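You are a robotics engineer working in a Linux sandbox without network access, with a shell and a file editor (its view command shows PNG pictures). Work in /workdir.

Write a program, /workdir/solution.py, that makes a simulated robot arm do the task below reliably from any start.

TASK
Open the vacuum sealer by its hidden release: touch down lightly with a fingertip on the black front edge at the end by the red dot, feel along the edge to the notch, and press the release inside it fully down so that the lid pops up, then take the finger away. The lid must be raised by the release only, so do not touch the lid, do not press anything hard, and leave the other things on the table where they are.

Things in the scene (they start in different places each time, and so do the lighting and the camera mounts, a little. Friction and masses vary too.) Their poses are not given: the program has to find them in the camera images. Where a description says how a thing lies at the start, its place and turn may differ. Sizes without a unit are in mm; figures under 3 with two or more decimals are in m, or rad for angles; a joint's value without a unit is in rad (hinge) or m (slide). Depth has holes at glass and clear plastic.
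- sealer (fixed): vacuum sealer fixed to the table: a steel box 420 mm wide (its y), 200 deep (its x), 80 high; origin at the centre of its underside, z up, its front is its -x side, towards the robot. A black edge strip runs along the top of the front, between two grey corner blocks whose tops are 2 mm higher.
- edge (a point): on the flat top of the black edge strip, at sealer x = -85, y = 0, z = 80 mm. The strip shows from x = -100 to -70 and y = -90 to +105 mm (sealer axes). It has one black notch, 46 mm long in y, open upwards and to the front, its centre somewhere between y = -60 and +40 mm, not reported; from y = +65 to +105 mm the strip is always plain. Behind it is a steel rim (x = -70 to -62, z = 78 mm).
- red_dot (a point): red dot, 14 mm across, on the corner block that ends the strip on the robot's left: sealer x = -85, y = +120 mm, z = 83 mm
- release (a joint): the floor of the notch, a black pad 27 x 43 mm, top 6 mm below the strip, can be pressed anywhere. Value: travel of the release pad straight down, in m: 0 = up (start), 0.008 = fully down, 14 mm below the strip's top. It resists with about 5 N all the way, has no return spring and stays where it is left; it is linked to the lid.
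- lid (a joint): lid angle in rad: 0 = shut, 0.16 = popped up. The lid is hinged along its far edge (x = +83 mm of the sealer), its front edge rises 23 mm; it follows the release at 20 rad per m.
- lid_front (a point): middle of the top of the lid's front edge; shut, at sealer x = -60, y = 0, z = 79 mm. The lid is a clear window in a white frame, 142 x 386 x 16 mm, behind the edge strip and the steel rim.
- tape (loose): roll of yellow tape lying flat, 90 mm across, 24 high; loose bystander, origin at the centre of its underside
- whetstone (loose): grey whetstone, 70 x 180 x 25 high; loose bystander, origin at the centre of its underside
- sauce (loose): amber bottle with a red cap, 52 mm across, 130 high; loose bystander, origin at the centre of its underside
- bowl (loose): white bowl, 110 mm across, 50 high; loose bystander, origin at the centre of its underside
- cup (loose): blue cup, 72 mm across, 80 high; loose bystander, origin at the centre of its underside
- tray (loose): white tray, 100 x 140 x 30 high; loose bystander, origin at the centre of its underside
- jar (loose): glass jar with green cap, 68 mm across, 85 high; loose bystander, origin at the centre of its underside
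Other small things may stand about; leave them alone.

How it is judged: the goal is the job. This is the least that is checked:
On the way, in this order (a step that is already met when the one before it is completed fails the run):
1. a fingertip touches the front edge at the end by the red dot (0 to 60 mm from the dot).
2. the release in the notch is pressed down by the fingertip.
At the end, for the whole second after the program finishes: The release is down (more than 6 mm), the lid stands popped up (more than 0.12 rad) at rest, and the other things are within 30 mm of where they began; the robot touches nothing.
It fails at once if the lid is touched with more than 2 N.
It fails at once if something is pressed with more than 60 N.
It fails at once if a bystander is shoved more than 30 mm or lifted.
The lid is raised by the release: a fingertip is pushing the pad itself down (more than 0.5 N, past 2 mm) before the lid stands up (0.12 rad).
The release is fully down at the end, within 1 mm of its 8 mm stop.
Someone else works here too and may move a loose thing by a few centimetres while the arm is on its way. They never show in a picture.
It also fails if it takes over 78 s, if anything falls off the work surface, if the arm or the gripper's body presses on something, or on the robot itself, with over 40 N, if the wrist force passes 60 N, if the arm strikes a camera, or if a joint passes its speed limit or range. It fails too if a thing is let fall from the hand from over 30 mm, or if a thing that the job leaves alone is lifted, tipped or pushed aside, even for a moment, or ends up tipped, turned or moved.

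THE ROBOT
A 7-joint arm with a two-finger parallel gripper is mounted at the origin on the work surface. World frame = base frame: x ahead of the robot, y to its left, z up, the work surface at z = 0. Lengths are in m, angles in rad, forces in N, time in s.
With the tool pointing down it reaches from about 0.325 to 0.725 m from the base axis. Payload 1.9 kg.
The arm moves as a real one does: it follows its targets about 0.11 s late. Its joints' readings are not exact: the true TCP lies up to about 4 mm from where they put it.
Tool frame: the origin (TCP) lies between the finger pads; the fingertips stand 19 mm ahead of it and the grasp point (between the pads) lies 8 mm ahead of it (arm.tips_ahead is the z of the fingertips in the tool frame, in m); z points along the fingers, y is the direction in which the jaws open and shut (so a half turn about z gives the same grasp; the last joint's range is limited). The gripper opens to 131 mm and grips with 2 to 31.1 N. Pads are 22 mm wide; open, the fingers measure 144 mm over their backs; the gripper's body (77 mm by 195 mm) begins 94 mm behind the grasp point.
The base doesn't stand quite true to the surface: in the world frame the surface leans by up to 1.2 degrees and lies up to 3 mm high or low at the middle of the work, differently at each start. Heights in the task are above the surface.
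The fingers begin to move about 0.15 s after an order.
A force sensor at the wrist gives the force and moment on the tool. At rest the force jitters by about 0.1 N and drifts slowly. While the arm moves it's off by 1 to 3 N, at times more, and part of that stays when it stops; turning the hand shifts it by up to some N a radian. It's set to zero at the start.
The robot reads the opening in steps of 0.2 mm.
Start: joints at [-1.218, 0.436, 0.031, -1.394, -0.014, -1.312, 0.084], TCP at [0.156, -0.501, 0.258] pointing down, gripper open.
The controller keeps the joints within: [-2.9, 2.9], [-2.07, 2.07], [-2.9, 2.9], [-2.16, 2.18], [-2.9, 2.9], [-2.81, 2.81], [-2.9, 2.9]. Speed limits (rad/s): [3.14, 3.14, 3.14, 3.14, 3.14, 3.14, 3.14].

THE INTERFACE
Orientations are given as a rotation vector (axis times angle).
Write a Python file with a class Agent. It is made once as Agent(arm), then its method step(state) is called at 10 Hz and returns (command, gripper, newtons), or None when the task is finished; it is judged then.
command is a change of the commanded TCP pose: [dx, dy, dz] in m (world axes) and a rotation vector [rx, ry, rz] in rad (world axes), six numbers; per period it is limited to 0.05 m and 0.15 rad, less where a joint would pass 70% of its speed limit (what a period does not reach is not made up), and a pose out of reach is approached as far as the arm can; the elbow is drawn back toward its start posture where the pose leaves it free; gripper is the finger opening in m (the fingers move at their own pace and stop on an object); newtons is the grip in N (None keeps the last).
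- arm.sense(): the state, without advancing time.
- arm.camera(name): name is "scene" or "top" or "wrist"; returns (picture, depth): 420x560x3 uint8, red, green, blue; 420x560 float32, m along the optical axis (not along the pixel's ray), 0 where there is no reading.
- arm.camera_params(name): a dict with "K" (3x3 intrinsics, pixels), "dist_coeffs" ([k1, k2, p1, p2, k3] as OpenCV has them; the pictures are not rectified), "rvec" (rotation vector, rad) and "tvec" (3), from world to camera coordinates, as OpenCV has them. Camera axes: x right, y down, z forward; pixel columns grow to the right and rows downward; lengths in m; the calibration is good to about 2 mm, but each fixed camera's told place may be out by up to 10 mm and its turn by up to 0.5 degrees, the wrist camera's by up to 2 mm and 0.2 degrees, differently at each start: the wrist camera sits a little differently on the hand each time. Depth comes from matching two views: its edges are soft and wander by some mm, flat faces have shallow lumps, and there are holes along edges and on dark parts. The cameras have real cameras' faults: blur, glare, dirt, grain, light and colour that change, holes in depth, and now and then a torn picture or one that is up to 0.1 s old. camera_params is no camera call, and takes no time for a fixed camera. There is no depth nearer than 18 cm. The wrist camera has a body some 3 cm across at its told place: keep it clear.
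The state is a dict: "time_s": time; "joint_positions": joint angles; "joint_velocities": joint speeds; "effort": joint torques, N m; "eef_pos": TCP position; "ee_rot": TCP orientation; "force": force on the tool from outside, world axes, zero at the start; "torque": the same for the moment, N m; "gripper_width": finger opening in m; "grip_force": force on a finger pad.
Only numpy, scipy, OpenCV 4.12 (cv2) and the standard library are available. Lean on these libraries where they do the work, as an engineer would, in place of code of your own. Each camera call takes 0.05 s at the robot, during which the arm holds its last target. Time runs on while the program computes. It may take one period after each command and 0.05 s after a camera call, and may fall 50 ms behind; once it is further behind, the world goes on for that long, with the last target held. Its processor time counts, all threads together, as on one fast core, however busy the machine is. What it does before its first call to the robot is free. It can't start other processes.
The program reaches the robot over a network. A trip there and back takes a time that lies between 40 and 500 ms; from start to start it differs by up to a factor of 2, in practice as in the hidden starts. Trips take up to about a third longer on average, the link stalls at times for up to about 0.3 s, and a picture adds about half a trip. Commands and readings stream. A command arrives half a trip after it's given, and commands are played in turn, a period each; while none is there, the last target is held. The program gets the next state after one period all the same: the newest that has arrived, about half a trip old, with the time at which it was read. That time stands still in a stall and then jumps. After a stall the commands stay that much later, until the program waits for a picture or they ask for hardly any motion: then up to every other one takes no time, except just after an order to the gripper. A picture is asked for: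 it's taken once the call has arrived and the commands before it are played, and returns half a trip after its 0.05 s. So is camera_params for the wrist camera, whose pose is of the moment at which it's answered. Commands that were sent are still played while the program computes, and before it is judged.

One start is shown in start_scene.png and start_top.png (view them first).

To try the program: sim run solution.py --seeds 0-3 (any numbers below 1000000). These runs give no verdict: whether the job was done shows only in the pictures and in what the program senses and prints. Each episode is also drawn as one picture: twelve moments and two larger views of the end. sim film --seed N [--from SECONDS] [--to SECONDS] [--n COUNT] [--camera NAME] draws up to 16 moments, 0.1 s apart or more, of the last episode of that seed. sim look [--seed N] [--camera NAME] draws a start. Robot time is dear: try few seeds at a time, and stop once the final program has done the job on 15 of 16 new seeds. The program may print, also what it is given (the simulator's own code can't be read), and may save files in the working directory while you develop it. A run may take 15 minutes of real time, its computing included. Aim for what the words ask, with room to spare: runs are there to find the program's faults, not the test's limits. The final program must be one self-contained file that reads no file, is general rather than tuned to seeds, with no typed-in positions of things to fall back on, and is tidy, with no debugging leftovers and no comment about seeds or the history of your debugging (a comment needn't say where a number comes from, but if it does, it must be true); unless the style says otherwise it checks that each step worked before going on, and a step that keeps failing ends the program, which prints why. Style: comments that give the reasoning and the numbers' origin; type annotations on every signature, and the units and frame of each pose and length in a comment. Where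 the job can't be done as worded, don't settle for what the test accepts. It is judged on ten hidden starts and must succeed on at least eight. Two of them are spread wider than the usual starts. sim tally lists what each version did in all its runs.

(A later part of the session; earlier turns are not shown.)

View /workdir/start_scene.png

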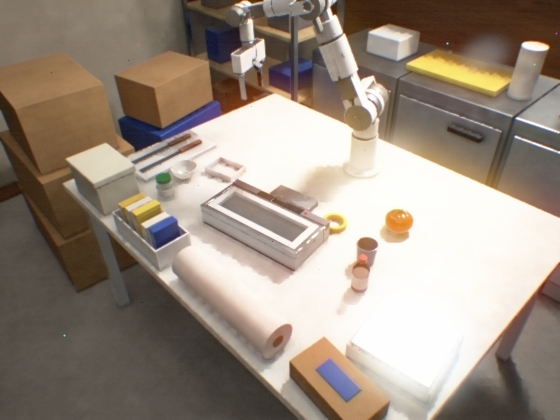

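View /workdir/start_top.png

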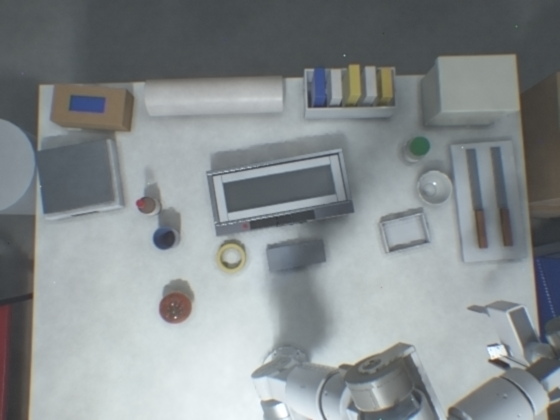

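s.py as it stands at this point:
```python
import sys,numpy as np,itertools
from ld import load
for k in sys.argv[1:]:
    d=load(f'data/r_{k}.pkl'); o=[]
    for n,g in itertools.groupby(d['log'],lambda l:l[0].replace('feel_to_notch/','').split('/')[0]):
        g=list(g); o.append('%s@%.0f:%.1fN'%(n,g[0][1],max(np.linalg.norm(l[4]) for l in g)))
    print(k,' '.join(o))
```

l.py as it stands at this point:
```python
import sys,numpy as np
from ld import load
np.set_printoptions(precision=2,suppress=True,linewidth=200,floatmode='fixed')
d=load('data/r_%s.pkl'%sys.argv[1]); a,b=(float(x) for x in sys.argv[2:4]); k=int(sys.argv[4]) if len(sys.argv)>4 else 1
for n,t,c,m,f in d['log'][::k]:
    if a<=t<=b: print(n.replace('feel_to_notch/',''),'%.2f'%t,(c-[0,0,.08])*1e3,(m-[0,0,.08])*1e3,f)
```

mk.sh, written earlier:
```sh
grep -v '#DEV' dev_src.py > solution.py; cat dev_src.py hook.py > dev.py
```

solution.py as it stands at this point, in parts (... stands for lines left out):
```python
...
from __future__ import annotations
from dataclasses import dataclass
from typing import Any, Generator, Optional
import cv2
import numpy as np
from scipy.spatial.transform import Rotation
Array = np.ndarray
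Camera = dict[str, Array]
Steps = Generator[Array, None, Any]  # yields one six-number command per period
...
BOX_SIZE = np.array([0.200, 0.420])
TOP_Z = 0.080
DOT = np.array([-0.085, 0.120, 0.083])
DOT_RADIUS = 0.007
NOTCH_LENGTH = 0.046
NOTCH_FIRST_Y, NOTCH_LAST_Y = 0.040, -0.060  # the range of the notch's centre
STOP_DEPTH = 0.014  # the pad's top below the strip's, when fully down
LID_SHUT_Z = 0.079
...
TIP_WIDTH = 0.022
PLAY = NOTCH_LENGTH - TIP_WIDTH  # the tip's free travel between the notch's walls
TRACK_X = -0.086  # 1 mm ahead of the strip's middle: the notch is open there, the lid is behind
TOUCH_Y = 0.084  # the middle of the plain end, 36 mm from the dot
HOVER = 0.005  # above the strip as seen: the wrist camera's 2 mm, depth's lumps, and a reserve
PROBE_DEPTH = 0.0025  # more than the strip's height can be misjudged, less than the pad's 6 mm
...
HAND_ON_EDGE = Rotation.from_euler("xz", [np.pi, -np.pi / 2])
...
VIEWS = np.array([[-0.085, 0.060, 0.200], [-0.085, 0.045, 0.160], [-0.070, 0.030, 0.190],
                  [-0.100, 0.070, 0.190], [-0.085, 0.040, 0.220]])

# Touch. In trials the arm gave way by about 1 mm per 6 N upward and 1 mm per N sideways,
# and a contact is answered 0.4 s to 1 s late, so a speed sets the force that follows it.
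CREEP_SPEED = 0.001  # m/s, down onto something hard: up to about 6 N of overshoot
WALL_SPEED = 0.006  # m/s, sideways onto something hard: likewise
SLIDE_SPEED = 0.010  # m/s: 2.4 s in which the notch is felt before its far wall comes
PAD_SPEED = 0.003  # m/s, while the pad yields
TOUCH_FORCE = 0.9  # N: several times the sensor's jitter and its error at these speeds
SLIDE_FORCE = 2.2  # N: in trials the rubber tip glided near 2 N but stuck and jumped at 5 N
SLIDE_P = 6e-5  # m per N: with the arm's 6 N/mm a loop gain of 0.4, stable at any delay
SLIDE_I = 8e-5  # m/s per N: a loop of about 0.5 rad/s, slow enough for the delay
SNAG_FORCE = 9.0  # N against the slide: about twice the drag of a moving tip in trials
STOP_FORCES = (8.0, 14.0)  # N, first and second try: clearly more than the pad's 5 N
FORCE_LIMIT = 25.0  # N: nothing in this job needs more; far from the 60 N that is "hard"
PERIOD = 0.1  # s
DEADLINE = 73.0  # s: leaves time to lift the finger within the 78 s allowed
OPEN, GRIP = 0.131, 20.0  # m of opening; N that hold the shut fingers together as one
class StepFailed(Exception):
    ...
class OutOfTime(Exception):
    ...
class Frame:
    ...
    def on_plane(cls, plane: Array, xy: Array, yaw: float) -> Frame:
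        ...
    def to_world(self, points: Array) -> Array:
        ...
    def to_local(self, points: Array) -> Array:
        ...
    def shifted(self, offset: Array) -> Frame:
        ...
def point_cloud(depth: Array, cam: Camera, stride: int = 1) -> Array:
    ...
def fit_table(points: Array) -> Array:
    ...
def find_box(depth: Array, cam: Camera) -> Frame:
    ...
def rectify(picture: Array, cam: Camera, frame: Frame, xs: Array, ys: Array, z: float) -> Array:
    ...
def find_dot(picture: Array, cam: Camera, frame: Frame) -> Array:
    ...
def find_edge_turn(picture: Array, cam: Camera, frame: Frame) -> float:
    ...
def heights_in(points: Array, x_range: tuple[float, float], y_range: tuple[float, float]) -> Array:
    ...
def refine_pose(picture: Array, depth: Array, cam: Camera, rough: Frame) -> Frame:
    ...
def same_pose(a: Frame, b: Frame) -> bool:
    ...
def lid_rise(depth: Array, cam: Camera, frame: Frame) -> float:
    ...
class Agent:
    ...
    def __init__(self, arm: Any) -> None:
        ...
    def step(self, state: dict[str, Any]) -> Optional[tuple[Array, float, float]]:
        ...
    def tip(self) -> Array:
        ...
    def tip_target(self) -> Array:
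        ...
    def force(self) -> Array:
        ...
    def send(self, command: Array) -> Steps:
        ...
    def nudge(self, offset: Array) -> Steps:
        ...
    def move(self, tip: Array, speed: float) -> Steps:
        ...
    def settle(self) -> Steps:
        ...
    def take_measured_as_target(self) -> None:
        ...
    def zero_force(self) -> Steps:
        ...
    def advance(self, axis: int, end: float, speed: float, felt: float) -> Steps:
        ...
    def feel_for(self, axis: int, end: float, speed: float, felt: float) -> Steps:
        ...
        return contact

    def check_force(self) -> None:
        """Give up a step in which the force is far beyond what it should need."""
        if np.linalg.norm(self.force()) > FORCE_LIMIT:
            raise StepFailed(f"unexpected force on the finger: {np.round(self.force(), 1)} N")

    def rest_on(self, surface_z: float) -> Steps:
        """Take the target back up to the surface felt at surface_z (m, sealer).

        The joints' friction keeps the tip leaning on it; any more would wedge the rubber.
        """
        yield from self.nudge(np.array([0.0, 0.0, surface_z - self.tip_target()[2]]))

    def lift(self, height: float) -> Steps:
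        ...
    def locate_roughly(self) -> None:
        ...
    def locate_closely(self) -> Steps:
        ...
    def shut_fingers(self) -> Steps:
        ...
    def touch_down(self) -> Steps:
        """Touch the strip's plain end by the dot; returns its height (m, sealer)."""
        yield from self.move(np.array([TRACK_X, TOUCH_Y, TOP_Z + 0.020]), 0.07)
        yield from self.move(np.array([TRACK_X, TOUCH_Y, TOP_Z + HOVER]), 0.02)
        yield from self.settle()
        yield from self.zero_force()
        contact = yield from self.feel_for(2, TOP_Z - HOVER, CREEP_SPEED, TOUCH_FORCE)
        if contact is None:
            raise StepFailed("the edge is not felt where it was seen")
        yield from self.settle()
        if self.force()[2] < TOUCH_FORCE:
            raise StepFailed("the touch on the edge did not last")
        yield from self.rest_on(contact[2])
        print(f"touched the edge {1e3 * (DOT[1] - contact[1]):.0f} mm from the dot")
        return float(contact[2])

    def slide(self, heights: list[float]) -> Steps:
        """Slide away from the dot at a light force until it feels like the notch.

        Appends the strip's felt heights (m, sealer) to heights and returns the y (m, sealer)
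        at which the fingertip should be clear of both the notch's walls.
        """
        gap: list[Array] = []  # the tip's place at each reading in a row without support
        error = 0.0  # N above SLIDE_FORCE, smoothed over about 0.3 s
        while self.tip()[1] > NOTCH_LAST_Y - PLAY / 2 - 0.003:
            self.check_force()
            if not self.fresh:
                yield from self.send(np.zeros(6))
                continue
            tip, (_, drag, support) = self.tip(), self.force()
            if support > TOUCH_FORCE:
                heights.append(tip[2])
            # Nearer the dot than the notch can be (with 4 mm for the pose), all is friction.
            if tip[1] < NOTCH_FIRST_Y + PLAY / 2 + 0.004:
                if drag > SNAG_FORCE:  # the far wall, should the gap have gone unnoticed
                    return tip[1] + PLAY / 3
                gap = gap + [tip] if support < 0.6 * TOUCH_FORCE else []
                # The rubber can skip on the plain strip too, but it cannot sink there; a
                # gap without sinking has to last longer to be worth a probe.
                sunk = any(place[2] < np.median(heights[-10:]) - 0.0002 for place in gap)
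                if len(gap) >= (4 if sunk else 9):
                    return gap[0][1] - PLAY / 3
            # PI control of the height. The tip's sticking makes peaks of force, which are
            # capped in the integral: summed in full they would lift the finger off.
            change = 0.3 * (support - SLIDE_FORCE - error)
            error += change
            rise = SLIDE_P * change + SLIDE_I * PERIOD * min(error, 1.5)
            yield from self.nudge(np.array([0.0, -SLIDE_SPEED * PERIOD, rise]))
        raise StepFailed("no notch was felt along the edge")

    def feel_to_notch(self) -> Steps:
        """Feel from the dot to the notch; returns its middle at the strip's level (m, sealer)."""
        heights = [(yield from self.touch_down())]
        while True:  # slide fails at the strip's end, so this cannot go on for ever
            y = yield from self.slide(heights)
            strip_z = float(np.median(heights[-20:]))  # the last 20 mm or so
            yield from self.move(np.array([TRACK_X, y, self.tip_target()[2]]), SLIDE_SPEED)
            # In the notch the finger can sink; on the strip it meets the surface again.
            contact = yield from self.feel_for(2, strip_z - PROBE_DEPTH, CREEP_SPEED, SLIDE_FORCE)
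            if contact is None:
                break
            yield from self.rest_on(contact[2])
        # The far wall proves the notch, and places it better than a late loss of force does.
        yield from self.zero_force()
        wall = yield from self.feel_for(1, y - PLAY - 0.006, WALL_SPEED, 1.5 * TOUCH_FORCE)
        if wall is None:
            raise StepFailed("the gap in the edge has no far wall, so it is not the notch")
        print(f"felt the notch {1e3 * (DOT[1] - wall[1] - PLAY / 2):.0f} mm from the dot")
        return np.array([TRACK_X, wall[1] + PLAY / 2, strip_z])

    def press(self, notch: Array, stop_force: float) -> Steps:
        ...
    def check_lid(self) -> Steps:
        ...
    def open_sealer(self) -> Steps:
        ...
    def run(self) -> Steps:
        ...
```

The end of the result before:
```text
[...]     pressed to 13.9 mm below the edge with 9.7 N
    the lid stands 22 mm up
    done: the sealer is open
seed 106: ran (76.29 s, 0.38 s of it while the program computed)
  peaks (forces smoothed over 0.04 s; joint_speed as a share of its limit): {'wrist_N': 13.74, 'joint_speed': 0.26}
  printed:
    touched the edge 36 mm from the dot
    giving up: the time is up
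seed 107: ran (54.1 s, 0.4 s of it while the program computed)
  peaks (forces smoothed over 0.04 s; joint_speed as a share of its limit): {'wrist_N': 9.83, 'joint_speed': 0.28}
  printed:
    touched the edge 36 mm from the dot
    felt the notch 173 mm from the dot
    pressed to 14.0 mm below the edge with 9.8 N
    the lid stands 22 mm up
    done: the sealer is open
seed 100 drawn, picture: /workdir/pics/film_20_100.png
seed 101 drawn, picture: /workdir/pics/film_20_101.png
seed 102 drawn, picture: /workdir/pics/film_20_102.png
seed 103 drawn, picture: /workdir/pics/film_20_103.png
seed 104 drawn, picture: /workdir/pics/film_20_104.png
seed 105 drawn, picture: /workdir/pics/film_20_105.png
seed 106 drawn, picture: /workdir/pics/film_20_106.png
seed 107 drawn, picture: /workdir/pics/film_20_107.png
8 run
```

```bash
cd /workdir; sim run dev.py --seeds 106 | grep -v 'tops\|dot 0'; k=$(ls -t data | head -1 | tr -dc 0-9); python3 s.py $k; python3 l.py $k 16 50 2 | cut -c1-110
```

View /workdir/pics/film_20_106.png

```text
seed 106: ran (76.29 s, 0.38 s of it while the program computed)
  peaks (forces smoothed over 0.04 s; joint_speed as a share of its limit): {'wrist_N': 13.74, 'joint_speed': 0.26}
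  printed:
    box 0.7231466770172119 [ 0.63 -0.05] -0.026179938779914945
    touched the edge 36 mm from the dot
    giving up: the time is up
    log 451 [ 0.636 -0.045  0.006] [-1.5 -1.3  0.9]
seed 106 drawn, picture: /workdir/pics/film_21_106.png
1 run
451 locate_closely@0:2.3N shut_fingers@7:0.4N touch_down@9:5.8N slide@22:10.2N move@26:1.6N feel_for@26:1.5N rest_on@27:2.7N slide@27:12.7N move@29:13.2N feel_for@31:1.7N rest_on@33:2.5N slide@33:11.3N move@35:12.2N feel_for@37:2.3N rest_on@38:3.6N slide@39:11.2N move@42:0.7N feel_for@42:2.2N rest_on@43:2.9N slide@43:11.6N move@45:12.2N feel_for@47:1.6N rest_on@49:2.6N slide@49:12.0N move@50:12.6N feel_for@52:1.5N rest_on@54:2.7N slide@54:11.8N move@56:12.3N feel_for@58:1.8N rest_on@59:2.3N slide@60:11.9N move@63:0.7N feel_for@63:1.6N rest_on@64:2.8N slide@64:11.1N move@66:13.6N feel_for@68:1.6N rest_on@70:3.0N slide@70:12.4N move@71:13.1N @75:0.4N
touch_down/feel_for/advance 16.12 [-86.00  84.00   0.90] [-85.77  84.06   1.53] [ 0.23  0.19 -0.09]
touch_down/feel_for/advance 16.33 [-86.00  84.00   0.70] [-85.77  84.07   1.31] [ 0.26  0.23 -0.10]
touch_down/feel_for/advance 16.52 [-86.00  84.00   0.50] [-85.77  84.07   1.12] [-0.10  0.25 -0.03]
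touch_down/feel_for/advance 16.72 [-86.00  84.00   0.30] [-85.77  84.06   0.93] [ 0.08 -0.16 -0.02]
touch_down/feel_for/advance 16.93 [-86.00  84.00   0.10] [-85.77  84.06   0.72] [-0.07  0.11  0.19]
touch_down/feel_for/advance 17.12 [-86.00  84.00  -0.10] [-85.77  84.06   0.52] [ 0.09 -0.13 -0.05]
touch_down/feel_for/advance 17.28 [-86.00  84.00  -0.30] [-85.77  84.06   0.36] [-0.02  0.37  0.07]
touch_down/feel_for/advance 17.52 [-86.00  84.00  -0.50] [-85.77  84.06   0.13] [ 0.06 -0.05  0.19]
touch_down/feel_for/advance 17.72 [-86.00  84.00  -0.70] [-85.77  84.07  -0.07] [ 0.09 -0.17 -0.17]
touch_down/feel_for/advance 17.91 [-86.00  84.00  -0.90] [-85.77  84.06  -0.27] [-0.08 -0.02 -0.21]
touch_down/feel_for/advance 18.11 [-86.00  84.00  -1.10] [-85.76  84.07  -0.43] [-0.02  0.03 -0.05]
touch_down/feel_for/advance 18.33 [-86.00  84.00  -1.30] [-85.77  84.06  -0.67] [-0.25  0.08  0.09]
touch_down/feel_for/advance 18.53 [-86.00  84.00  -1.50] [-85.77  84.06  -0.86] [-0.16 -0.06 -0.14]
touch_down/feel_for/advance 18.73 [-86.00  84.00  -1.70] [-85.77  84.06  -1.06] [-0.05  0.05  0.14]
touch_down/feel_for/advance 18.93 [-86.00  84.00  -1.90] [-85.77  84.06  -1.26] [-0.12  0.54 -0.12]
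touch_down/feel_for/advance 19.10 [-86.00  84.00  -2.10] [-85.77  84.06  -1.43] [0.07 0.07 0.17]
touch_down/feel_for/advance 19.32 [-86.00  84.00  -2.20] [-85.77  84.06  -1.65] [-0.09  0.19  0.04]
touch_down/feel_for/advance 19.52 [-86.00  84.00  -2.40] [-85.76  84.06  -1.85] [ 0.17 -0.08 -0.08]
touch_down/feel_for/advance 19.73 [-86.00  84.00  -2.60] [-85.76  84.06  -1.98] [-0.13  0.01 -0.08]
touch_down/feel_for/advance 19.93 [-86.00  84.00  -2.80] [-85.77  84.07  -2.18] [-0.26  0.00  0.03]
touch_down/feel_for/advance 20.13 [-86.00  84.00  -3.00] [-85.77  84.06  -2.36] [-0.03 -0.06  0.25]
touch_down/settle 20.29 [-86.00  84.00  -3.10] [-85.77  84.06  -2.38] [-0.23  0.21  1.00]
touch_down/settle 20.53 [-86.00  84.00  -3.10] [-85.76  84.06  -2.40] [-0.82  0.29  2.59]
touch_down/settle 20.73 [-86.00  84.00  -3.10] [-85.76  84.06  -2.41] [-1.11  0.22  4.23]
touch_down/settle 20.92 [-86.00  84.00  -3.10] [-85.76  84.06  -2.43] [-1.57  0.20  5.39]
touch_down/settle 21.12 [-86.00  84.00  -3.10] [-85.76  84.06  -2.43] [-1.86  0.53  5.39]
touch_down/settle 21.33 [-86.00  84.00  -3.10] [-85.76  84.06  -2.43] [-1.51  0.42  5.40]
touch_down/rest_on 21.49 [-86.00  84.00  -2.38] [-85.76  84.06  -2.43] [-1.69  0.56  5.47]
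slide 21.71 [-86.00  82.00  -2.26] [-85.76  84.06  -2.43] [-1.65  0.44  5.40]
slide 21.93 [-86.00  80.00  -2.19] [-85.76  84.06  -2.43] [-1.59  0.37  5.55]
slide 22.13 [-86.00  78.00  -2.13] [-85.76  84.03  -2.43] [-1.70  1.20  5.87]
slide 22.33 [-86.00  76.00  -2.08] [-85.75  83.94  -2.43] [-1.60  2.83  6.16]
slide 22.53 [-86.00  74.00  -2.04] [-85.75  83.85  -2.42] [-1.90  4.70  6.20]
slide 22.73 [-86.00  72.00  -2.00] [-85.74  83.76  -2.41] [-1.97  5.90  6.51]
slide 22.93 [-86.00  70.00  -1.96] [-85.74  83.65  -2.40] [-2.14  7.61  6.48]
slide 23.13 [-86.00  68.00  -1.99] [-85.04  80.23  -2.38] [-0.94  5.98  5.15]
slide 23.31 [-86.00  66.00  -1.98] [-84.69  77.34  -2.38] [-0.67  3.22  4.13]
slide 23.51 [-86.00  64.00  -2.10] [-84.90  69.19  -2.20] [0.43 0.93 0.62]
slide 23.73 [-86.00  62.00  -2.17] [-85.97  65.27  -2.31] [0.34 0.88 0.95]
slide 23.93 [-86.00  60.00  -2.21] [-86.22  64.02  -2.34] [0.32 0.83 1.62]
slide 24.07 [-86.00  58.00  -2.23] [-86.28  62.84  -2.32] [-0.09  0.73  0.94]
slide 24.31 [-86.00  56.00  -2.29] [-86.20  60.59  -2.29] [-0.13 -0.20  0.06]
slide 24.52 [-86.00  54.00  -2.35] [-85.94  58.63  -2.16] [-0.14 -0.05 -0.10]
slide 24.73 [-86.00  52.00  -2.38] [-85.84  56.66  -2.14] [0.05 0.55 0.07]
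slide 24.91 [-86.00  50.00  -2.43] [-85.80  54.89  -2.18] [-0.34  0.35 -0.33]
slide 25.13 [-86.00  48.00  -2.46] [-85.78  52.69  -2.23] [0.14 0.27 0.05]
slide 25.33 [-86.00  46.00  -2.49] [-85.74  50.80  -2.25] [-0.26 -0.10  0.09]
slide 25.53 [-86.00  44.00  -2.53] [-85.69  48.99  -2.25] [0.16 0.42 0.17]
move 25.73 [-86.00  45.80  -2.53] [-85.65  47.19  -2.25] [-0.29  0.65  0.34]
move 25.92 [-86.00  47.61  -2.53] [-85.61  45.25  -2.27] [0.02 1.04 1.19]
feel_for/advance 26.12 [-86.00  47.61  -2.73] [-85.59  44.40  -2.25] [0.03 0.16 0.43]
feel_for/advance 26.33 [-86.00  47.61  -2.93] [-85.79  46.36  -2.26] [-0.42 -0.75  0.26]
feel_for/advance 26.52 [-86.00  47.61  -3.13] [-85.80  46.99  -2.26] [-0.12 -0.84  0.59]
feel_for/advance 26.72 [-86.00  47.61  -3.33] [-85.80  47.07  -2.27] [-0.25 -1.03  0.90]
rest_on 26.93 [-86.00  47.61  -2.29] [-85.80  47.07  -2.29] [-0.94 -1.03  2.27]
slide 27.08 [-86.00  45.61  -2.22] [-85.79  47.07  -2.31] [-1.31 -1.15  4.32]
slide 27.32 [-86.00  43.61  -2.12] [-85.79  47.07  -2.32] [-1.70 -0.85  5.81]
slide 27.53 [-86.00  41.61  -2.06] [-85.79  47.04  -2.33] [-1.52 -0.17  5.85]
slide 27.67 [-86.00  39.61  -2.00] [-85.79  46.99  -2.33] [-1.45  0.55  5.96]
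slide 27.92 [-86.00  37.61  -1.95] [-85.79  46.89  -2.32] [-1.76  2.52  6.76]
slide 28.13 [-86.00  35.61  -1.90] [-85.78  46.81  -2.31] [-1.72  4.25  7.06]
slide 28.32 [-86.00  33.61  -1.85] [-85.78  46.73  -2.31] [-2.04  5.61  7.38]
slide 28.51 [-86.00  31.61  -1.80] [-85.78  46.65  -2.30] [-1.95  6.94  7.96]
slide 28.73 [-86.00  29.61  -1.74] [-85.77  46.54  -2.28] [-2.30  8.98  8.70]
move 28.88 [-85.99  30.06  -1.74] [-85.77  46.46  -2.28] [-2.45  9.54  8.79]
move 29.13 [-85.96  31.32  -1.74] [-84.88  40.19  -2.23] [-0.19  5.00  4.06]
move 29.32 [-85.93  33.22  -1.74] [-85.12  33.44  -2.15] [-0.20  3.75  0.63]
move 29.52 [-85.90  35.62  -1.74] [-85.96  29.99  -2.20] [ 0.17  0.42 -0.23]
move 29.72 [-85.87  38.37  -1.74] [-86.21  30.98  -2.21] [-0.00 -0.13 -0.17]
move 29.91 [-85.86  41.31  -1.74] [-86.26  33.39  -2.22] [-0.11 -0.37  0.37]
move 30.07 [-85.86  44.28  -1.74] [-86.00  36.61  -2.09] [ 0.37  0.02 -0.17]
move 30.32 [-85.88  47.14  -1.74] [-85.75  40.10  -1.71] [0.06 0.09 0.02]
move 30.52 [-85.91  49.74  -1.74] [-85.69  43.11  -1.64] [ 0.27 -0.37  0.09]
move 30.70 [-85.95  51.91  -1.74] [-85.67  45.60  -1.60] [ 0.23 -0.11 -0.05]
move 30.93 [-85.98  53.51  -1.74] [-85.68  48.75  -1.59] [ 0.06 -0.49 -0.12]
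move 31.12 [-86.00  54.39  -1.74] [-85.71  51.02  -1.59] [-0.14 -0.22 -0.21]
feel_for/advance 31.32 [-86.00  54.50  -1.84] [-85.74  52.89  -1.59] [ 0.09 -0.13 -0.25]
feel_for/advance 31.52 [-86.00  54.50  -2.04] [-85.76  54.11  -1.59] [ 0.10 -0.25  0.13]
feel_for/advance 31.72 [-86.00  54.50  -2.24] [-85.77  54.53  -1.58] [-0.18 -0.06 -0.03]
feel_for/advance 31.93 [-86.00  54.50  -2.44] [-85.77  54.56  -1.58] [-0.16 -0.28  0.09]
feel_for/advance 32.12 [-86.00  54.50  -2.64] [-85.63  54.60  -1.58] [-0.11 -0.02  0.10]
feel_for/advance 32.33 [-86.00  54.50  -2.84] [-85.40  54.65  -1.59] [-0.26 -0.32 -0.11]
feel_for/advance 32.52 [-86.00  54.50  -3.04] [-85.39  54.67  -2.05] [-0.12 -0.12  0.04]
feel_for/advance 32.71 [-86.00  54.50  -3.24] [-85.51  54.66  -2.29] [-0.18  0.27  0.69]
rest_on 32.93 [-86.00  54.50  -2.31] [-85.50  54.66  -2.31] [-0.57  0.02  2.48]
slide 33.12 [-86.00  52.50  -2.25] [-85.50  54.66  -2.33] [-1.11  0.23  4.11]
slide 33.29 [-86.00  50.50  -2.15] [-85.50  54.66  -2.34] [-1.31  0.44  5.87]
slide 33.51 [-86.00  48.50  -2.09] [-85.50  54.65  -2.34] [-0.78  0.79  5.62]
slide 33.73 [-86.00  46.50  -2.03] [-85.50  54.55  -2.35] [-1.02  3.30  6.43]
slide 33.92 [-86.00  44.50  -1.97] [-85.50  54.47  -2.34] [-1.47  4.42  6.68]
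slide 34.11 [-86.00  42.50  -1.92] [-85.50  54.39  -2.33] [-1.80  5.86  6.92]
slide 34.33 [-86.00  40.50  -1.87] [-85.49  54.29  -2.32] [-1.67  7.69  7.43]
move 34.52 [-86.00  39.63  -1.85] [-85.48  54.19  -2.31] [-1.90  9.11  7.96]
move 34.73 [-85.98  40.56  -1.85] [-84.97  48.39  -2.29] [0.05 4.82 4.32]
move 34.92 [-85.95  42.25  -1.85] [-85.50  40.05  -2.30] [0.44 3.30 5.79]
move 35.12 [-85.92  44.52  -1.85] [-86.15  37.35  -2.25] [ 0.02 -0.36  1.13]
move 35.33 [-85.89  47.20  -1.85] [-86.50  38.85  -2.23] [-0.15 -0.50  0.31]
move 35.52 [-85.88  50.10  -1.85] [-86.43  43.06  -2.24] [-0.15 -0.20  0.34]
move 35.73 [-85.89  53.05  -1.85] [-85.94  46.30  -1.94] [ 0.11  0.04 -0.04]
move 35.90 [-85.91  55.86  -1.85] [-85.80  48.63  -1.80] [ 0.23  0.14 -0.22]
move 36.09 [-85.93  58.36  -1.85] [-85.71  51.39  -1.73] [ 0.19 -0.14 -0.27]
move 36.31 [-85.97  60.37  -1.85] [-85.67  54.45  -1.67] [ 0.01 -0.21 -0.08]
move 36.41 [-85.99  61.70  -1.85] [-85.67  55.82  -1.64] [-0.42  0.14 -0.21]
move 36.73 [-86.00  62.19  -1.85] [-85.68  59.50  -1.58] [ 0.12 -0.33 -0.05]
feel_for/advance 36.92 [-86.00  62.19  -2.05] [-85.69  60.96  -1.56] [-0.32 -0.64 -0.13]
feel_for/advance 37.12 [-86.00  62.19  -2.25] [-85.71  61.97  -1.54] [-0.23  0.07  0.21]
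feel_for/advance 37.33 [-86.00  62.19  -2.45] [-85.72  62.23  -1.53] [-0.14 -0.34 -0.04]
feel_for/advance 37.52 [-86.00  62.19  -2.65] [-85.77  62.22  -1.78] [-0.21  0.09 -0.17]
feel_for/advance 37.73 [-86.00  62.19  -2.85] [-85.62  62.25  -2.07] [-0.05  0.17  0.10]
feel_for/advance 37.93 [-86.00  62.19  -3.05] [-85.50  62.35  -2.28] [-0.30 -0.05  0.02]
feel_for/advance 38.12 [-86.00  62.19  -3.25] [-85.50  62.35  -2.31] [-0.60 -0.06  1.20]
feel_for/advance 38.29 [-86.00  62.19  -3.45] [-85.49  62.35  -2.33] [-0.54  0.18  2.20]
slide 38.51 [-86.00  61.19  -2.31] [-85.50  62.35  -2.36] [-1.36  0.42  4.11]
slide 38.73 [-86.00  59.19  -2.19] [-85.50  62.35  -2.37] [-1.75  0.59  6.11]
slide 38.92 [-86.00  57.19  -2.12] [-85.50  62.35  -2.37] [-1.05  0.35  5.69]
slide 39.13 [-86.00  55.19  -2.07] [-85.50  62.28  -2.37] [-0.97  2.18  5.96]
slide 39.33 [-86.00  53.19  -2.03] [-85.49  62.19  -2.36] [-1.34  3.83  6.38]
slide 39.52 [-86.00  51.19  -1.99] [-85.48  62.12  -2.35] [-1.35  5.18  6.45]
slide 39.73 [-86.00  49.19  -1.94] [-85.48  62.01  -2.35] [-1.79  6.79  7.13]
slide 39.91 [-86.00  47.19  -1.89] [-85.47  61.92  -2.34] [-2.01  8.24  7.29]
slide 40.12 [-86.00  45.19  -1.96] [-84.85  56.40  -2.30] [0.34 3.73 3.17]
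slide 40.32 [-86.00  43.19  -2.01] [-85.38  46.64  -2.16] [ 1.84 -0.61  0.38]
slide 40.53 [-86.00  41.19  -2.02] [-86.02  44.53  -2.30] [0.60 0.95 2.94]
slide 40.73 [-86.00  39.19  -2.12] [-86.20  43.34  -2.23] [0.13 0.65 0.34]
slide 40.90 [-86.00  37.19  -2.19] [-86.21  41.67  -2.20] [ 0.24 -0.63  0.25]
slide 40.97 [-86.00  36.19  -2.22] [-86.31  41.10  -2.23] [-0.12  0.13  0.01]
slide 41.33 [-86.00  34.19  -2.27] [-86.11  38.03  -2.13] [0.29 0.14 0.13]
move 41.52 [-86.00  33.63  -2.29] [-85.99  37.14  -2.15] [-0.11  0.61 -0.30]
move 41.71 [-86.00  35.56  -2.29] [-85.90  35.21  -2.11] [ 0.08 -0.22 -0.01]
feel_for/advance 41.92 [-86.00  36.00  -2.39] [-85.86  33.32  -2.09] [-0.04  0.13  0.07]
feel_for/advance 42.13 [-86.00  36.00  -2.59] [-85.83  34.35  -2.10] [-0.28  0.08 -0.08]
feel_for/advance 42.33 [-86.00  36.00  -2.79] [-85.83  35.82  -2.13] [-0.04  0.04  0.03]
feel_for/advance 42.52 [-86.00  36.00  -2.99] [-85.69  36.00  -2.14] [-0.26  0.04 -0.15]
feel_for/advance 42.69 [-86.00  36.00  -3.19] [-85.57  36.05  -2.13] [-0.34 -0.15 -0.23]
feel_for/advance 42.93 [-86.00  36.00  -3.39] [-85.47  36.13  -2.24] [-0.35  0.34  1.17]
rest_on 43.11 [-86.00  36.00  -2.26] [-85.47  36.12  -2.26] [-0.86  0.30  2.78]
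slide 43.33 [-86.00  34.00  -2.16] [-85.46  36.13  -2.29] [-1.70  0.40  5.53]
slide 43.53 [-86.00  32.00  -2.06] [-85.46  36.13  -2.29] [-1.74  0.51  6.06]
slide 43.71 [-86.00  30.00  -2.01] [-85.47  36.10  -2.29] [-0.92  1.03  5.82]
slide 43.91 [-86.00  28.00  -1.96] [-85.46  36.04  -2.29] [-1.11  2.84  6.18]
slide 44.12 [-86.00  26.00  -1.91] [-85.46  35.95  -2.28] [-1.31  4.58  6.77]
slide 44.33 [-86.00  24.00  -1.86] [-85.46  35.86  -2.28] [-1.54  6.03  7.26]
slide 44.51 [-86.00  22.00  -1.81] [-85.45  35.78  -2.27] [-2.04  7.49  7.56]
move 44.73 [-86.00  21.12  -1.78] [-85.45  35.67  -2.26] [-1.81  9.03  8.01]
move 44.89 [-85.98  22.05  -1.78] [-84.98  32.73  -2.24] [-0.25  5.89  5.86]
move 45.12 [-85.95  23.75  -1.78] [-85.12  24.41  -2.21] [0.27 4.31 3.37]
move 45.31 [-85.92  26.02  -1.78] [-86.13  19.89  -2.17] [ 0.02  0.72 -0.04]
move 45.52 [-85.90  28.70  -1.78] [-86.19  21.37  -2.18] [-0.15 -0.39  0.00]
move 45.73 [-85.88  31.59  -1.78] [-86.15  24.57  -2.18] [-0.29 -0.29  0.02]
move 45.90 [-85.89  34.54  -1.78] [-86.02  27.52  -2.04] [-0.20  0.06 -0.19]
move 46.12 [-85.91  37.35  -1.78] [-85.80  30.56  -1.75] [-0.08  0.11 -0.27]
move 46.33 [-85.93  39.85  -1.78] [-85.72  33.63  -1.69] [-0.02 -0.46 -0.31]
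move 46.51 [-85.97  41.85  -1.78] [-85.70  36.18  -1.65] [-0.50  0.28 -0.10]
move 46.72 [-85.99  43.19  -1.78] [-85.70  38.91  -1.63] [-0.34  0.04 -0.43]
move 46.93 [-86.00  43.67  -1.78] [-85.72  41.29  -1.62] [-0.45  0.03  0.01]
feel_for/advance 47.12 [-86.00  43.67  -1.98] [-85.73  42.75  -1.61] [-0.17 -0.28 -0.61]
feel_for/advance 47.33 [-86.00  43.67  -2.18] [-85.75  43.63  -1.61] [-0.05  0.07 -0.20]
feel_for/advance 47.53 [-86.00  43.67  -2.38] [-85.75  43.72  -1.61] [-0.10  0.12 -0.21]
feel_for/advance 47.71 [-86.00  43.67  -2.58] [-85.64  43.76  -1.62] [-0.35  0.32 -0.21]
feel_for/advance 47.91 [-86.00  43.67  -2.78] [-85.43  43.81  -1.61] [-0.27 -0.05 -0.02]
feel_for/advance 48.10 [-86.00  43.67  -2.98] [-85.36  43.84  -1.83] [-0.08 -0.21 -0.02]
feel_for/advance 48.33 [-86.00  43.67  -3.18] [-85.58  43.82  -2.26] [-0.21  0.16  0.91]
rest_on 48.52 [-86.00  43.67  -2.28] [-85.58  43.82  -2.28] [-0.46  0.19  2.56]
slide 48.72 [-86.00  41.67  -2.22] [-85.57  43.82  -2.30] [-1.03  0.35  4.54]
slide 48.93 [-86.00  39.67  -2.11] [-85.57  43.82  -2.31] [-1.54  0.49  5.72]
slide 49.12 [-86.00  37.67  -2.06] [-85.58  43.79  -2.31] [-1.07  1.08  5.49]
slide 49.31 [-86.00  35.67  -1.99] [-85.57  43.71  -2.31] [-1.04  2.92  6.53]
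slide 49.52 [-86.00  33.67  -1.93] [-85.57  43.63  -2.31] [-1.07  4.66  6.96]
slide 49.73 [-86.00  31.67  -1.88] [-85.57  43.54  -2.30] [-1.80  6.34  7.44]
slide 49.93 [-86.00  29.67  -1.82] [-85.57  43.44  -2.29] [-1.63  7.74  7.88]
```

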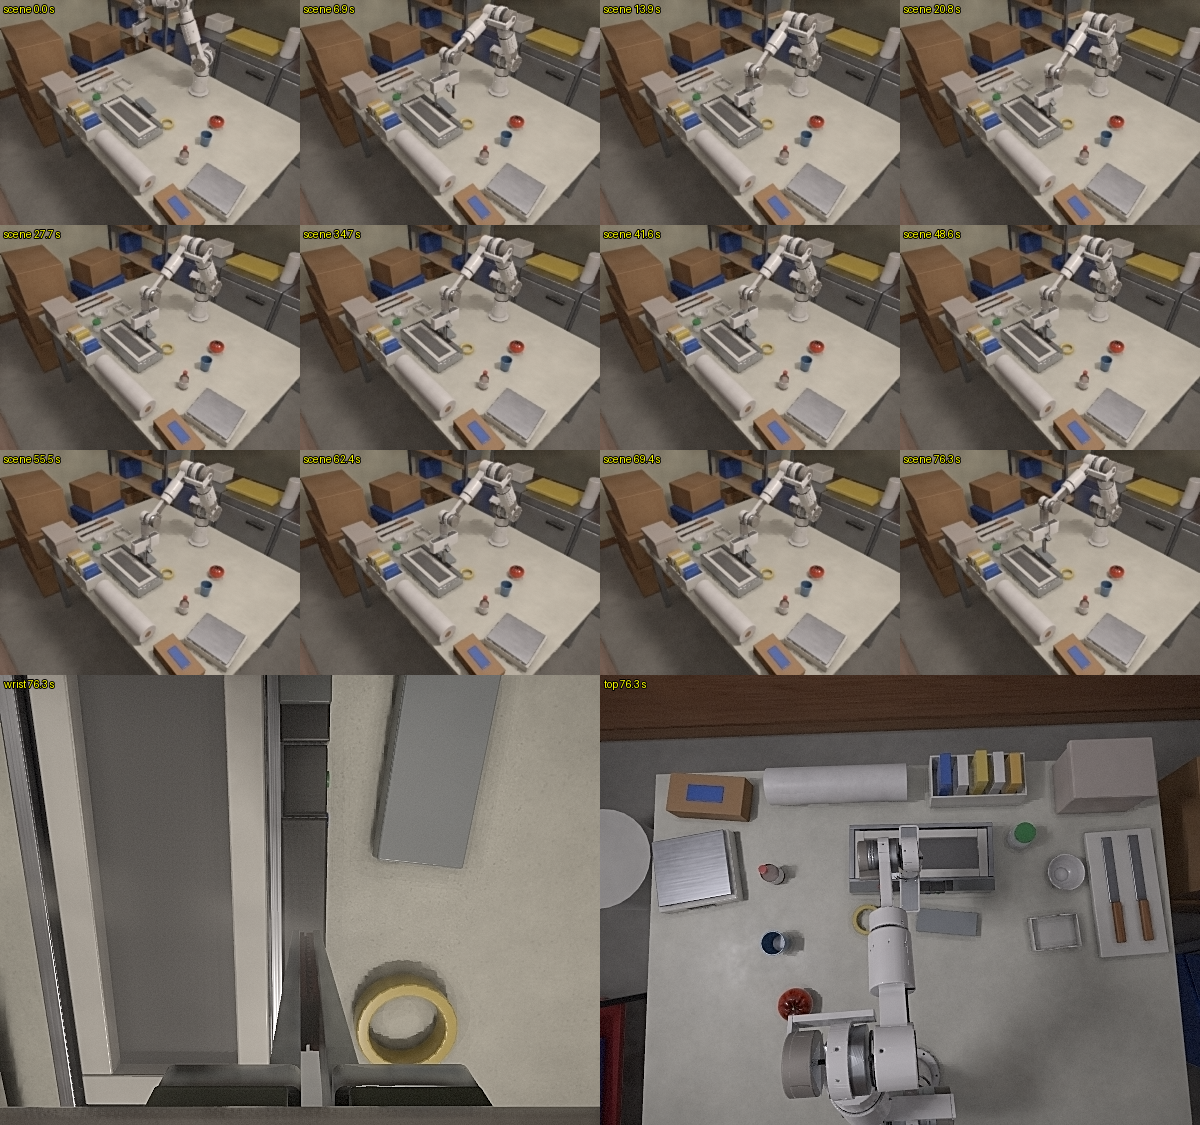

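```bash
cd /workdir; python3 - <<'E'
s=open('dev_src.py').read()
def rep(a,b):
    global s
    assert s.count(a)==1,a
    s=s.replace(a,b)
def between(a,b,new):
    global s
    i=s.index(a); j=s.index(b,i); s=s[:i]+new+s[j:]
between("    def rest_on(","    def lift(",'''    def unload(self, surface_z: float) -> Steps:
        """Take the load off the tip, which stands on a surface at surface_z (m, sealer).

        The joints' friction keeps the force of a touch locked in, and the loaded rubber
        would wedge and then jump. So the tip starts its slide just clear of the surface.
        """
        yield from self.nudge(np.array([0.0, 0.0, surface_z + 0.001 - self.tip_target()[2]]))
        for _ in range(15):  # 1.5 s; a load that is left then is for the slide to work off
            yield from self.send(np.zeros(6))
            if self.force()[2] < TOUCH_FORCE / 2:
                break
        yield from self.nudge(np.array([0.0, 0.0, -0.0007]))  # the slide closes the last 0.3 mm

''')
rep('''        yield from self.rest_on(contact[2])
        print(f"touched''','''        print(f"touched''')
rep("TOP_Z - HOVER, CREEP","TOP_Z - 1.5 * HOVER, CREEP")
between("    def slide(","        # The far wall proves",'''    def slide(self, heights: list[float], plain_y: float) -> Steps:
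        """Slide away from the dot at a light force until it feels like the notch.

        The tip cannot drop in before plain_y (m, sealer). Appends the strip's felt heights
        (m, sealer) to heights and returns a y (m, sealer) between the supposed notch's walls.
        """
        yield from self.unload(heights[-1])
        error = 0.0  # N above SLIDE_FORCE, smoothed over about 0.3 s
        sunk = 0  # readings in a row with the tip unsupported and below the strip
        while self.tip()[1] > NOTCH_LAST_Y - PLAY / 2 - 0.003:
            self.check_force()
            if not self.fresh:
                yield from self.send(np.zeros(6))
                continue
            (_, y, z), (_, drag, support) = self.tip(), self.force()
            supported = support > TOUCH_FORCE
            if supported:
                heights.append(z)
            # The rubber can skip on the plain strip too, but it cannot sink there.
            sunk = sunk + 1 if not supported and z < np.median(heights[-15:]) - SUNK_DEPTH else 0
            if sunk >= 2 and y < plain_y:
                return y - PLAY / 5  # a little further in, clear of the near wall
            # Should the drop go unnoticed, the far wall stops the tip. That is a whole PLAY
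            # beyond the drop (less 4 mm for error); any drag before there is only friction.
            if drag > SNAG_FORCE and y < plain_y - PLAY + 0.004:
                return y + PLAY / 3
            # PI control of the height. The tip's sticking makes peaks of force, which are
            # capped in the integral: summed in full they would lift the finger off.
            change = 0.3 * (support - SLIDE_FORCE - error)
            error += change
            rate = SLIDE_I * min(error, 1.5) if supported else -SINK_SPEED  # m/s
            yield from self.nudge(np.array([0.0, -SLIDE_SPEED * PERIOD, SLIDE_P * change + rate * PERIOD]))
        raise StepFailed("no notch was felt along the edge")

    def feel_to_notch(self) -> Steps:
        """Feel from the dot to the notch; returns its middle at the strip's level (m, sealer)."""
        heights = [(yield from self.touch_down())]
        y = NOTCH_FIRST_Y + PLAY / 2 + 0.004  # the first possible drop, with 4 mm for the pose
        while True:  # each probe lies beyond the last, and slide fails at the strip's end
            y = yield from self.slide(heights, y)
            strip_z = float(np.median(heights[-25:]))  # the last 25 mm or so
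            yield from self.move(np.array([TRACK_X, y, self.tip_target()[2]]), SLIDE_SPEED)
            # In the notch the finger can go on down; on the strip it meets the surface again.
            contact = yield from self.feel_for(2, strip_z - PROBE_DEPTH, CREEP_SPEED, SLIDE_FORCE)
            if contact is None:
                break
            print(f"no notch {1e3 * (DOT[1] - y):.0f} mm from the dot; sliding on")
            heights = [float(contact[2])]
''')
rep("PAD_SPEED =","SINK_SPEED = 0.0005  # m/s, without support: shows the notch within about half of that time\nSUNK_DEPTH = 0.0003  # m: in trials the felt height scattered by about 0.1 mm on the plain strip\nPAD_SPEED =")
open('dev_src.py','w').write(s)
E
sh mk.sh; sim run dev.py --seeds 106 | grep -v 'tops\|dot 0'; k=$(ls -t data | head -1 | tr -dc 0-9); python3 s.py $k; python3 l.py $k 21 39 2 | cut -c1-110
```

```text
seed 106: ran (55.02 s, 0.32 s of it while the program computed)
  peaks (forces smoothed over 0.04 s; joint_speed as a share of its limit): {'wrist_N': 12.76, 'joint_speed': 0.26}
  printed:
    box 0.7231466770172119 [ 0.63 -0.05] -0.026179938779914945
    touched the edge 36 mm from the dot
    felt the notch 167 mm from the dot
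    pressed to 14.0 mm below the edge with 9.4 N
    the lid stands 21 mm up
    done: the sealer is open
    log 451 [ 0.636 -0.045  0.006] [-1.5 -1.3  0.9]
seed 106 drawn, picture: /workdir/pics/film_22_106.png
1 run
451 locate_closely@0:2.3N shut_fingers@7:0.5N touch_down@9:6.2N slide@22:14.3N move@36:0.7N feel_for@36:0.8N zero_force@38:0.5N feel_for@39:1.2N press@41:9.8N check_lid@50:9.8N @53:0.2N
touch_down/settle 21.06 [-86.00  84.00  -3.10] [-85.75  84.06  -2.43] [-1.67  0.33  5.53]
touch_down/settle 21.24 [-86.00  84.00  -3.10] [-85.76  84.06  -2.43] [-1.75  0.61  5.75]
touch_down/settle 21.43 [-86.00  84.00  -3.10] [-85.76  84.06  -2.43] [-1.92  0.46  5.65]
slide/unload 21.68 [-86.00  84.00  -1.38] [-85.75  84.06  -2.43] [-1.81  0.41  5.62]
slide/unload 21.87 [-86.00  84.00  -1.38] [-85.76  84.06  -2.43] [-1.93  0.36  5.55]
slide/unload 22.07 [-86.00  84.00  -1.38] [-85.76  84.06  -2.40] [-0.38  0.52  2.88]
slide/unload 22.26 [-86.00  84.00  -1.38] [-85.88  84.04  -2.37] [0.19 0.19 0.73]
slide 22.47 [-86.00  83.00  -2.16] [-86.36  84.01  -2.01] [-0.32  0.00  0.11]
slide 22.68 [-86.00  81.00  -2.32] [-85.95  84.08  -1.45] [-0.31  0.07  0.00]
slide 22.88 [-86.00  79.00  -2.43] [-85.64  84.13  -1.43] [-0.30  0.13  0.18]
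slide 23.07 [-86.00  77.00  -2.55] [-85.25  82.15  -1.44] [-0.18 -0.23  0.10]
slide 23.25 [-86.00  75.00  -2.65] [-85.50  80.07  -1.76] [-0.37  0.14  0.29]
slide 23.46 [-86.00  73.00  -2.75] [-85.69  77.86  -2.23] [ 0.03 -0.05  0.08]
slide 23.66 [-86.00  71.00  -2.83] [-85.65  76.31  -2.34] [-0.00  0.71  0.67]
slide 23.85 [-86.00  69.00  -2.86] [-85.53  75.14  -2.36] [-0.18  1.37  1.95]
slide 24.02 [-86.00  67.00  -2.84] [-85.40  73.76  -2.35] [-0.34  3.14  1.71]
slide 24.27 [-86.00  65.00  -2.85] [-85.27  69.85  -2.32] [0.16 2.42 1.57]
slide 24.47 [-86.00  63.00  -2.80] [-85.35  67.37  -2.37] [-0.10  1.97  4.84]
slide 24.65 [-86.00  61.00  -2.73] [-85.35  67.22  -2.37] [0.17 4.07 4.49]
slide 24.87 [-86.00  59.00  -2.64] [-85.34  67.11  -2.38] [-0.29  6.91  5.89]
slide 25.07 [-86.00  57.00  -2.54] [-85.34  67.04  -2.38] [-0.89  8.21  7.23]
slide 25.27 [-86.00  55.00  -2.44] [-85.33  66.95  -2.38] [-1.12  9.91  8.58]
slide 25.48 [-86.00  53.00  -2.32] [-85.01  60.33  -2.42] [ 0.32  6.58 12.71]
slide 25.68 [-86.00  51.00  -2.34] [-85.40  54.27  -2.38] [0.28 2.75 8.58]
slide 25.85 [-86.00  49.00  -2.39] [-85.39  54.13  -2.34] [0.40 3.27 5.31]
slide 26.06 [-86.00  47.00  -2.40] [-85.39  54.05  -2.34] [-0.07  5.10  5.65]
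slide 26.25 [-86.00  45.00  -2.37] [-85.39  53.96  -2.34] [-0.20  6.51  6.37]
slide 26.47 [-86.00  43.00  -2.32] [-85.39  53.86  -2.34] [-0.38  8.64  7.28]
slide 26.67 [-86.00  41.00  -2.37] [-85.31  49.14  -2.26] [-0.12  5.54  2.65]
slide 26.88 [-86.00  39.00  -2.34] [-85.80  42.61  -2.25] [0.82 2.31 1.33]
slide 27.05 [-86.00  37.00  -2.33] [-85.84  42.19  -2.30] [0.02 3.01 4.69]
slide 27.25 [-86.00  35.00  -2.28] [-85.83  42.10  -2.30] [0.10 5.06 5.98]
slide 27.48 [-86.00  33.00  -2.23] [-85.83  42.01  -2.30] [-0.13  6.68  6.69]
slide 27.67 [-86.00  31.00  -2.17] [-85.83  41.92  -2.30] [-0.63  8.02  7.06]
slide 27.85 [-86.00  30.00  -2.17] [-85.71  39.92  -2.27] [0.06 8.16 5.95]
slide 28.07 [-86.00  28.00  -2.17] [-86.12  31.70  -2.30] [0.39 3.30 8.25]
slide 28.23 [-86.00  26.00  -2.17] [-86.27  29.92  -2.27] [0.31 2.14 4.94]
slide 28.45 [-86.00  24.00  -2.21] [-86.26  29.64  -2.24] [0.02 3.34 3.88]
slide 28.68 [-86.00  22.00  -2.17] [-86.25  29.53  -2.25] [-0.69  6.16  5.37]
slide 28.86 [-86.00  20.00  -2.14] [-86.03  26.63  -2.24] [-0.25  4.69  4.92]
slide 29.07 [-86.00  18.00  -2.18] [-86.42  19.66  -2.18] [-0.16  0.65  1.89]
slide 29.27 [-86.00  16.00  -2.32] [-86.34  19.33  -2.19] [-0.21  0.98  1.04]
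slide 29.48 [-86.00  14.00  -2.33] [-86.32  19.27  -2.20] [-0.99  2.36  2.40]
slide 29.67 [-86.00  12.00  -2.40] [-85.76  17.02  -2.16] [-0.27  1.42  0.72]
slide 29.86 [-86.00  10.00  -2.42] [-85.62  15.23  -2.18] [0.18 2.16 1.86]
slide 30.07 [-86.00   8.00  -2.42] [-85.56  12.86  -2.17] [-0.09  1.83  2.14]
slide 30.27 [-86.00   6.00  -2.41] [-85.49  10.89  -2.18] [-0.06  1.64  2.85]
slide 30.46 [-86.00   4.00  -2.42] [-85.44   9.17  -2.15] [0.19 3.24 1.67]
slide 30.66 [-86.00   2.00  -2.39] [-85.51   7.03  -2.14] [0.12 2.42 2.04]
slide 30.88 [-86.00   0.00  -2.40] [-85.62   4.85  -2.15] [0.28 2.88 2.44]
slide 31.03 [-86.00  -2.00  -2.38] [-85.68   3.25  -2.15] [0.19 1.96 2.38]
slide 31.26 [-86.00  -4.00  -2.34] [-85.71   1.26  -2.13] [0.16 3.65 2.55]
slide 31.46 [-86.00  -6.00  -2.32] [-85.70  -0.76  -2.13] [-0.10  4.24  2.36]
slide 31.66 [-86.00  -8.00  -2.34] [-85.73  -3.62  -2.11] [-0.09  3.09  2.03]
slide 31.84 [-86.00 -10.00  -2.28] [-85.78  -5.14  -2.13] [0.21 3.24 3.44]
slide 32.07 [-86.00 -12.00  -2.23] [-85.78  -5.42  -2.14] [-0.78  5.11  4.59]
slide 32.27 [-86.00 -14.00  -2.19] [-85.66  -6.96  -2.12] [0.45 4.82 3.70]
slide 32.47 [-86.00 -16.00  -2.15] [-85.59  -9.25  -2.12] [-0.45  5.82  5.08]
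slide 32.67 [-86.00 -18.00  -2.19] [-85.66 -14.80  -2.06] [-0.07  0.17  1.23]
slide 32.86 [-86.00 -20.00  -2.20] [-86.00 -16.95  -2.08] [0.14 1.76 3.09]
slide 33.08 [-86.00 -22.00  -2.19] [-85.99 -17.04  -2.09] [0.14 2.56 3.02]
slide 33.23 [-86.00 -24.00  -2.16] [-85.97 -17.11  -2.10] [-0.44  3.92  3.70]
slide 33.45 [-86.00 -26.00  -2.13] [-85.84 -19.84  -2.10] [-0.30  4.10  3.74]
slide 33.67 [-86.00 -28.00  -2.10] [-85.74 -22.64  -2.10] [-0.44  4.53  3.72]
slide 33.87 [-86.00 -30.00  -2.09] [-85.71 -25.28  -2.09] [-0.59  3.06  3.15]
slide 34.07 [-86.00 -32.00  -2.10] [-85.85 -27.79  -2.08] [-0.03  2.71  2.46]
slide 34.25 [-86.00 -34.00  -2.12] [-86.07 -29.98  -2.08] [0.29 2.92 1.98]
slide 34.45 [-86.00 -36.00  -2.21] [-86.31 -32.41  -2.10] [-0.09  1.58  0.83]
slide 34.63 [-86.00 -38.00  -2.29] [-86.26 -33.67  -2.17] [-0.24  0.85  0.82]
slide 34.83 [-86.00 -40.00  -2.43] [-86.10 -35.40  -2.16] [-0.27  0.59  0.14]
slide 35.06 [-86.00 -42.00  -2.55] [-85.87 -37.11  -2.13] [0.09 0.29 0.17]
slide 35.27 [-86.00 -44.00  -2.66] [-85.81 -39.09  -2.23] [-0.48 -0.08  0.13]
slide 35.47 [-86.00 -46.00  -2.76] [-85.79 -40.95  -2.35] [-0.00  0.00  0.22]
slide 35.65 [-86.00 -48.00  -2.87] [-85.78 -42.74  -2.46] [-0.48  0.39 -0.15]
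move 35.88 [-86.00 -48.39  -2.87] [-85.78 -44.95  -2.58] [-0.22  0.31  0.12]
move 36.04 [-86.00 -48.77  -2.87] [-85.78 -46.59  -2.67] [-0.13  0.41 -0.01]
feel_for/advance 36.22 [-86.00 -48.77  -3.07] [-85.83 -47.99  -2.75] [-0.38 -0.03  0.01]
feel_for/advance 36.41 [-86.00 -48.77  -3.27] [-85.76 -48.33  -2.72] [-0.51  0.57 -0.04]
feel_for/advance 36.67 [-86.00 -48.77  -3.47] [-85.80 -48.67  -2.81] [-0.17  0.27  0.11]
feel_for/advance 36.87 [-86.00 -48.77  -3.67] [-85.83 -48.68  -2.94] [-0.18  0.14  0.19]
feel_for/advance 37.05 [-86.00 -48.77  -3.87] [-85.63 -48.71  -3.07] [-0.10  0.17  0.12]
feel_for/advance 37.26 [-86.00 -48.77  -4.07] [-85.46 -48.74  -3.22] [-0.30  0.48  0.38]
feel_for/advance 37.46 [-86.00 -48.77  -4.27] [-85.64 -48.72  -3.53] [-0.38  0.24  0.34]
feel_for/advance 37.67 [-86.00 -48.77  -4.47] [-85.72 -48.72  -3.79] [-0.25 -0.07  0.27]
feel_for/advance 37.87 [-86.00 -48.77  -4.60] [-85.75 -48.71  -4.01] [-0.23  0.21  0.16]
feel_for/settle 38.07 [-86.00 -48.77  -4.60] [-85.77 -48.71  -4.21] [-0.32  0.09  0.13]
zero_force 38.26 [-86.00 -48.77  -4.60] [-85.77 -48.71  -4.40] [-0.23  0.23  0.12]
zero_force 38.46 [-86.00 -48.77  -4.60] [-85.77 -48.71  -4.44] [-0.34  0.40  0.08]
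zero_force 38.66 [-86.00 -48.77  -4.60] [-85.77 -48.71  -4.45] [-0.28 -0.01  0.35]
feel_for/advance 38.88 [-86.00 -49.97  -4.60] [-85.78 -48.71  -4.46] [-0.07 -0.05  0.13]
```

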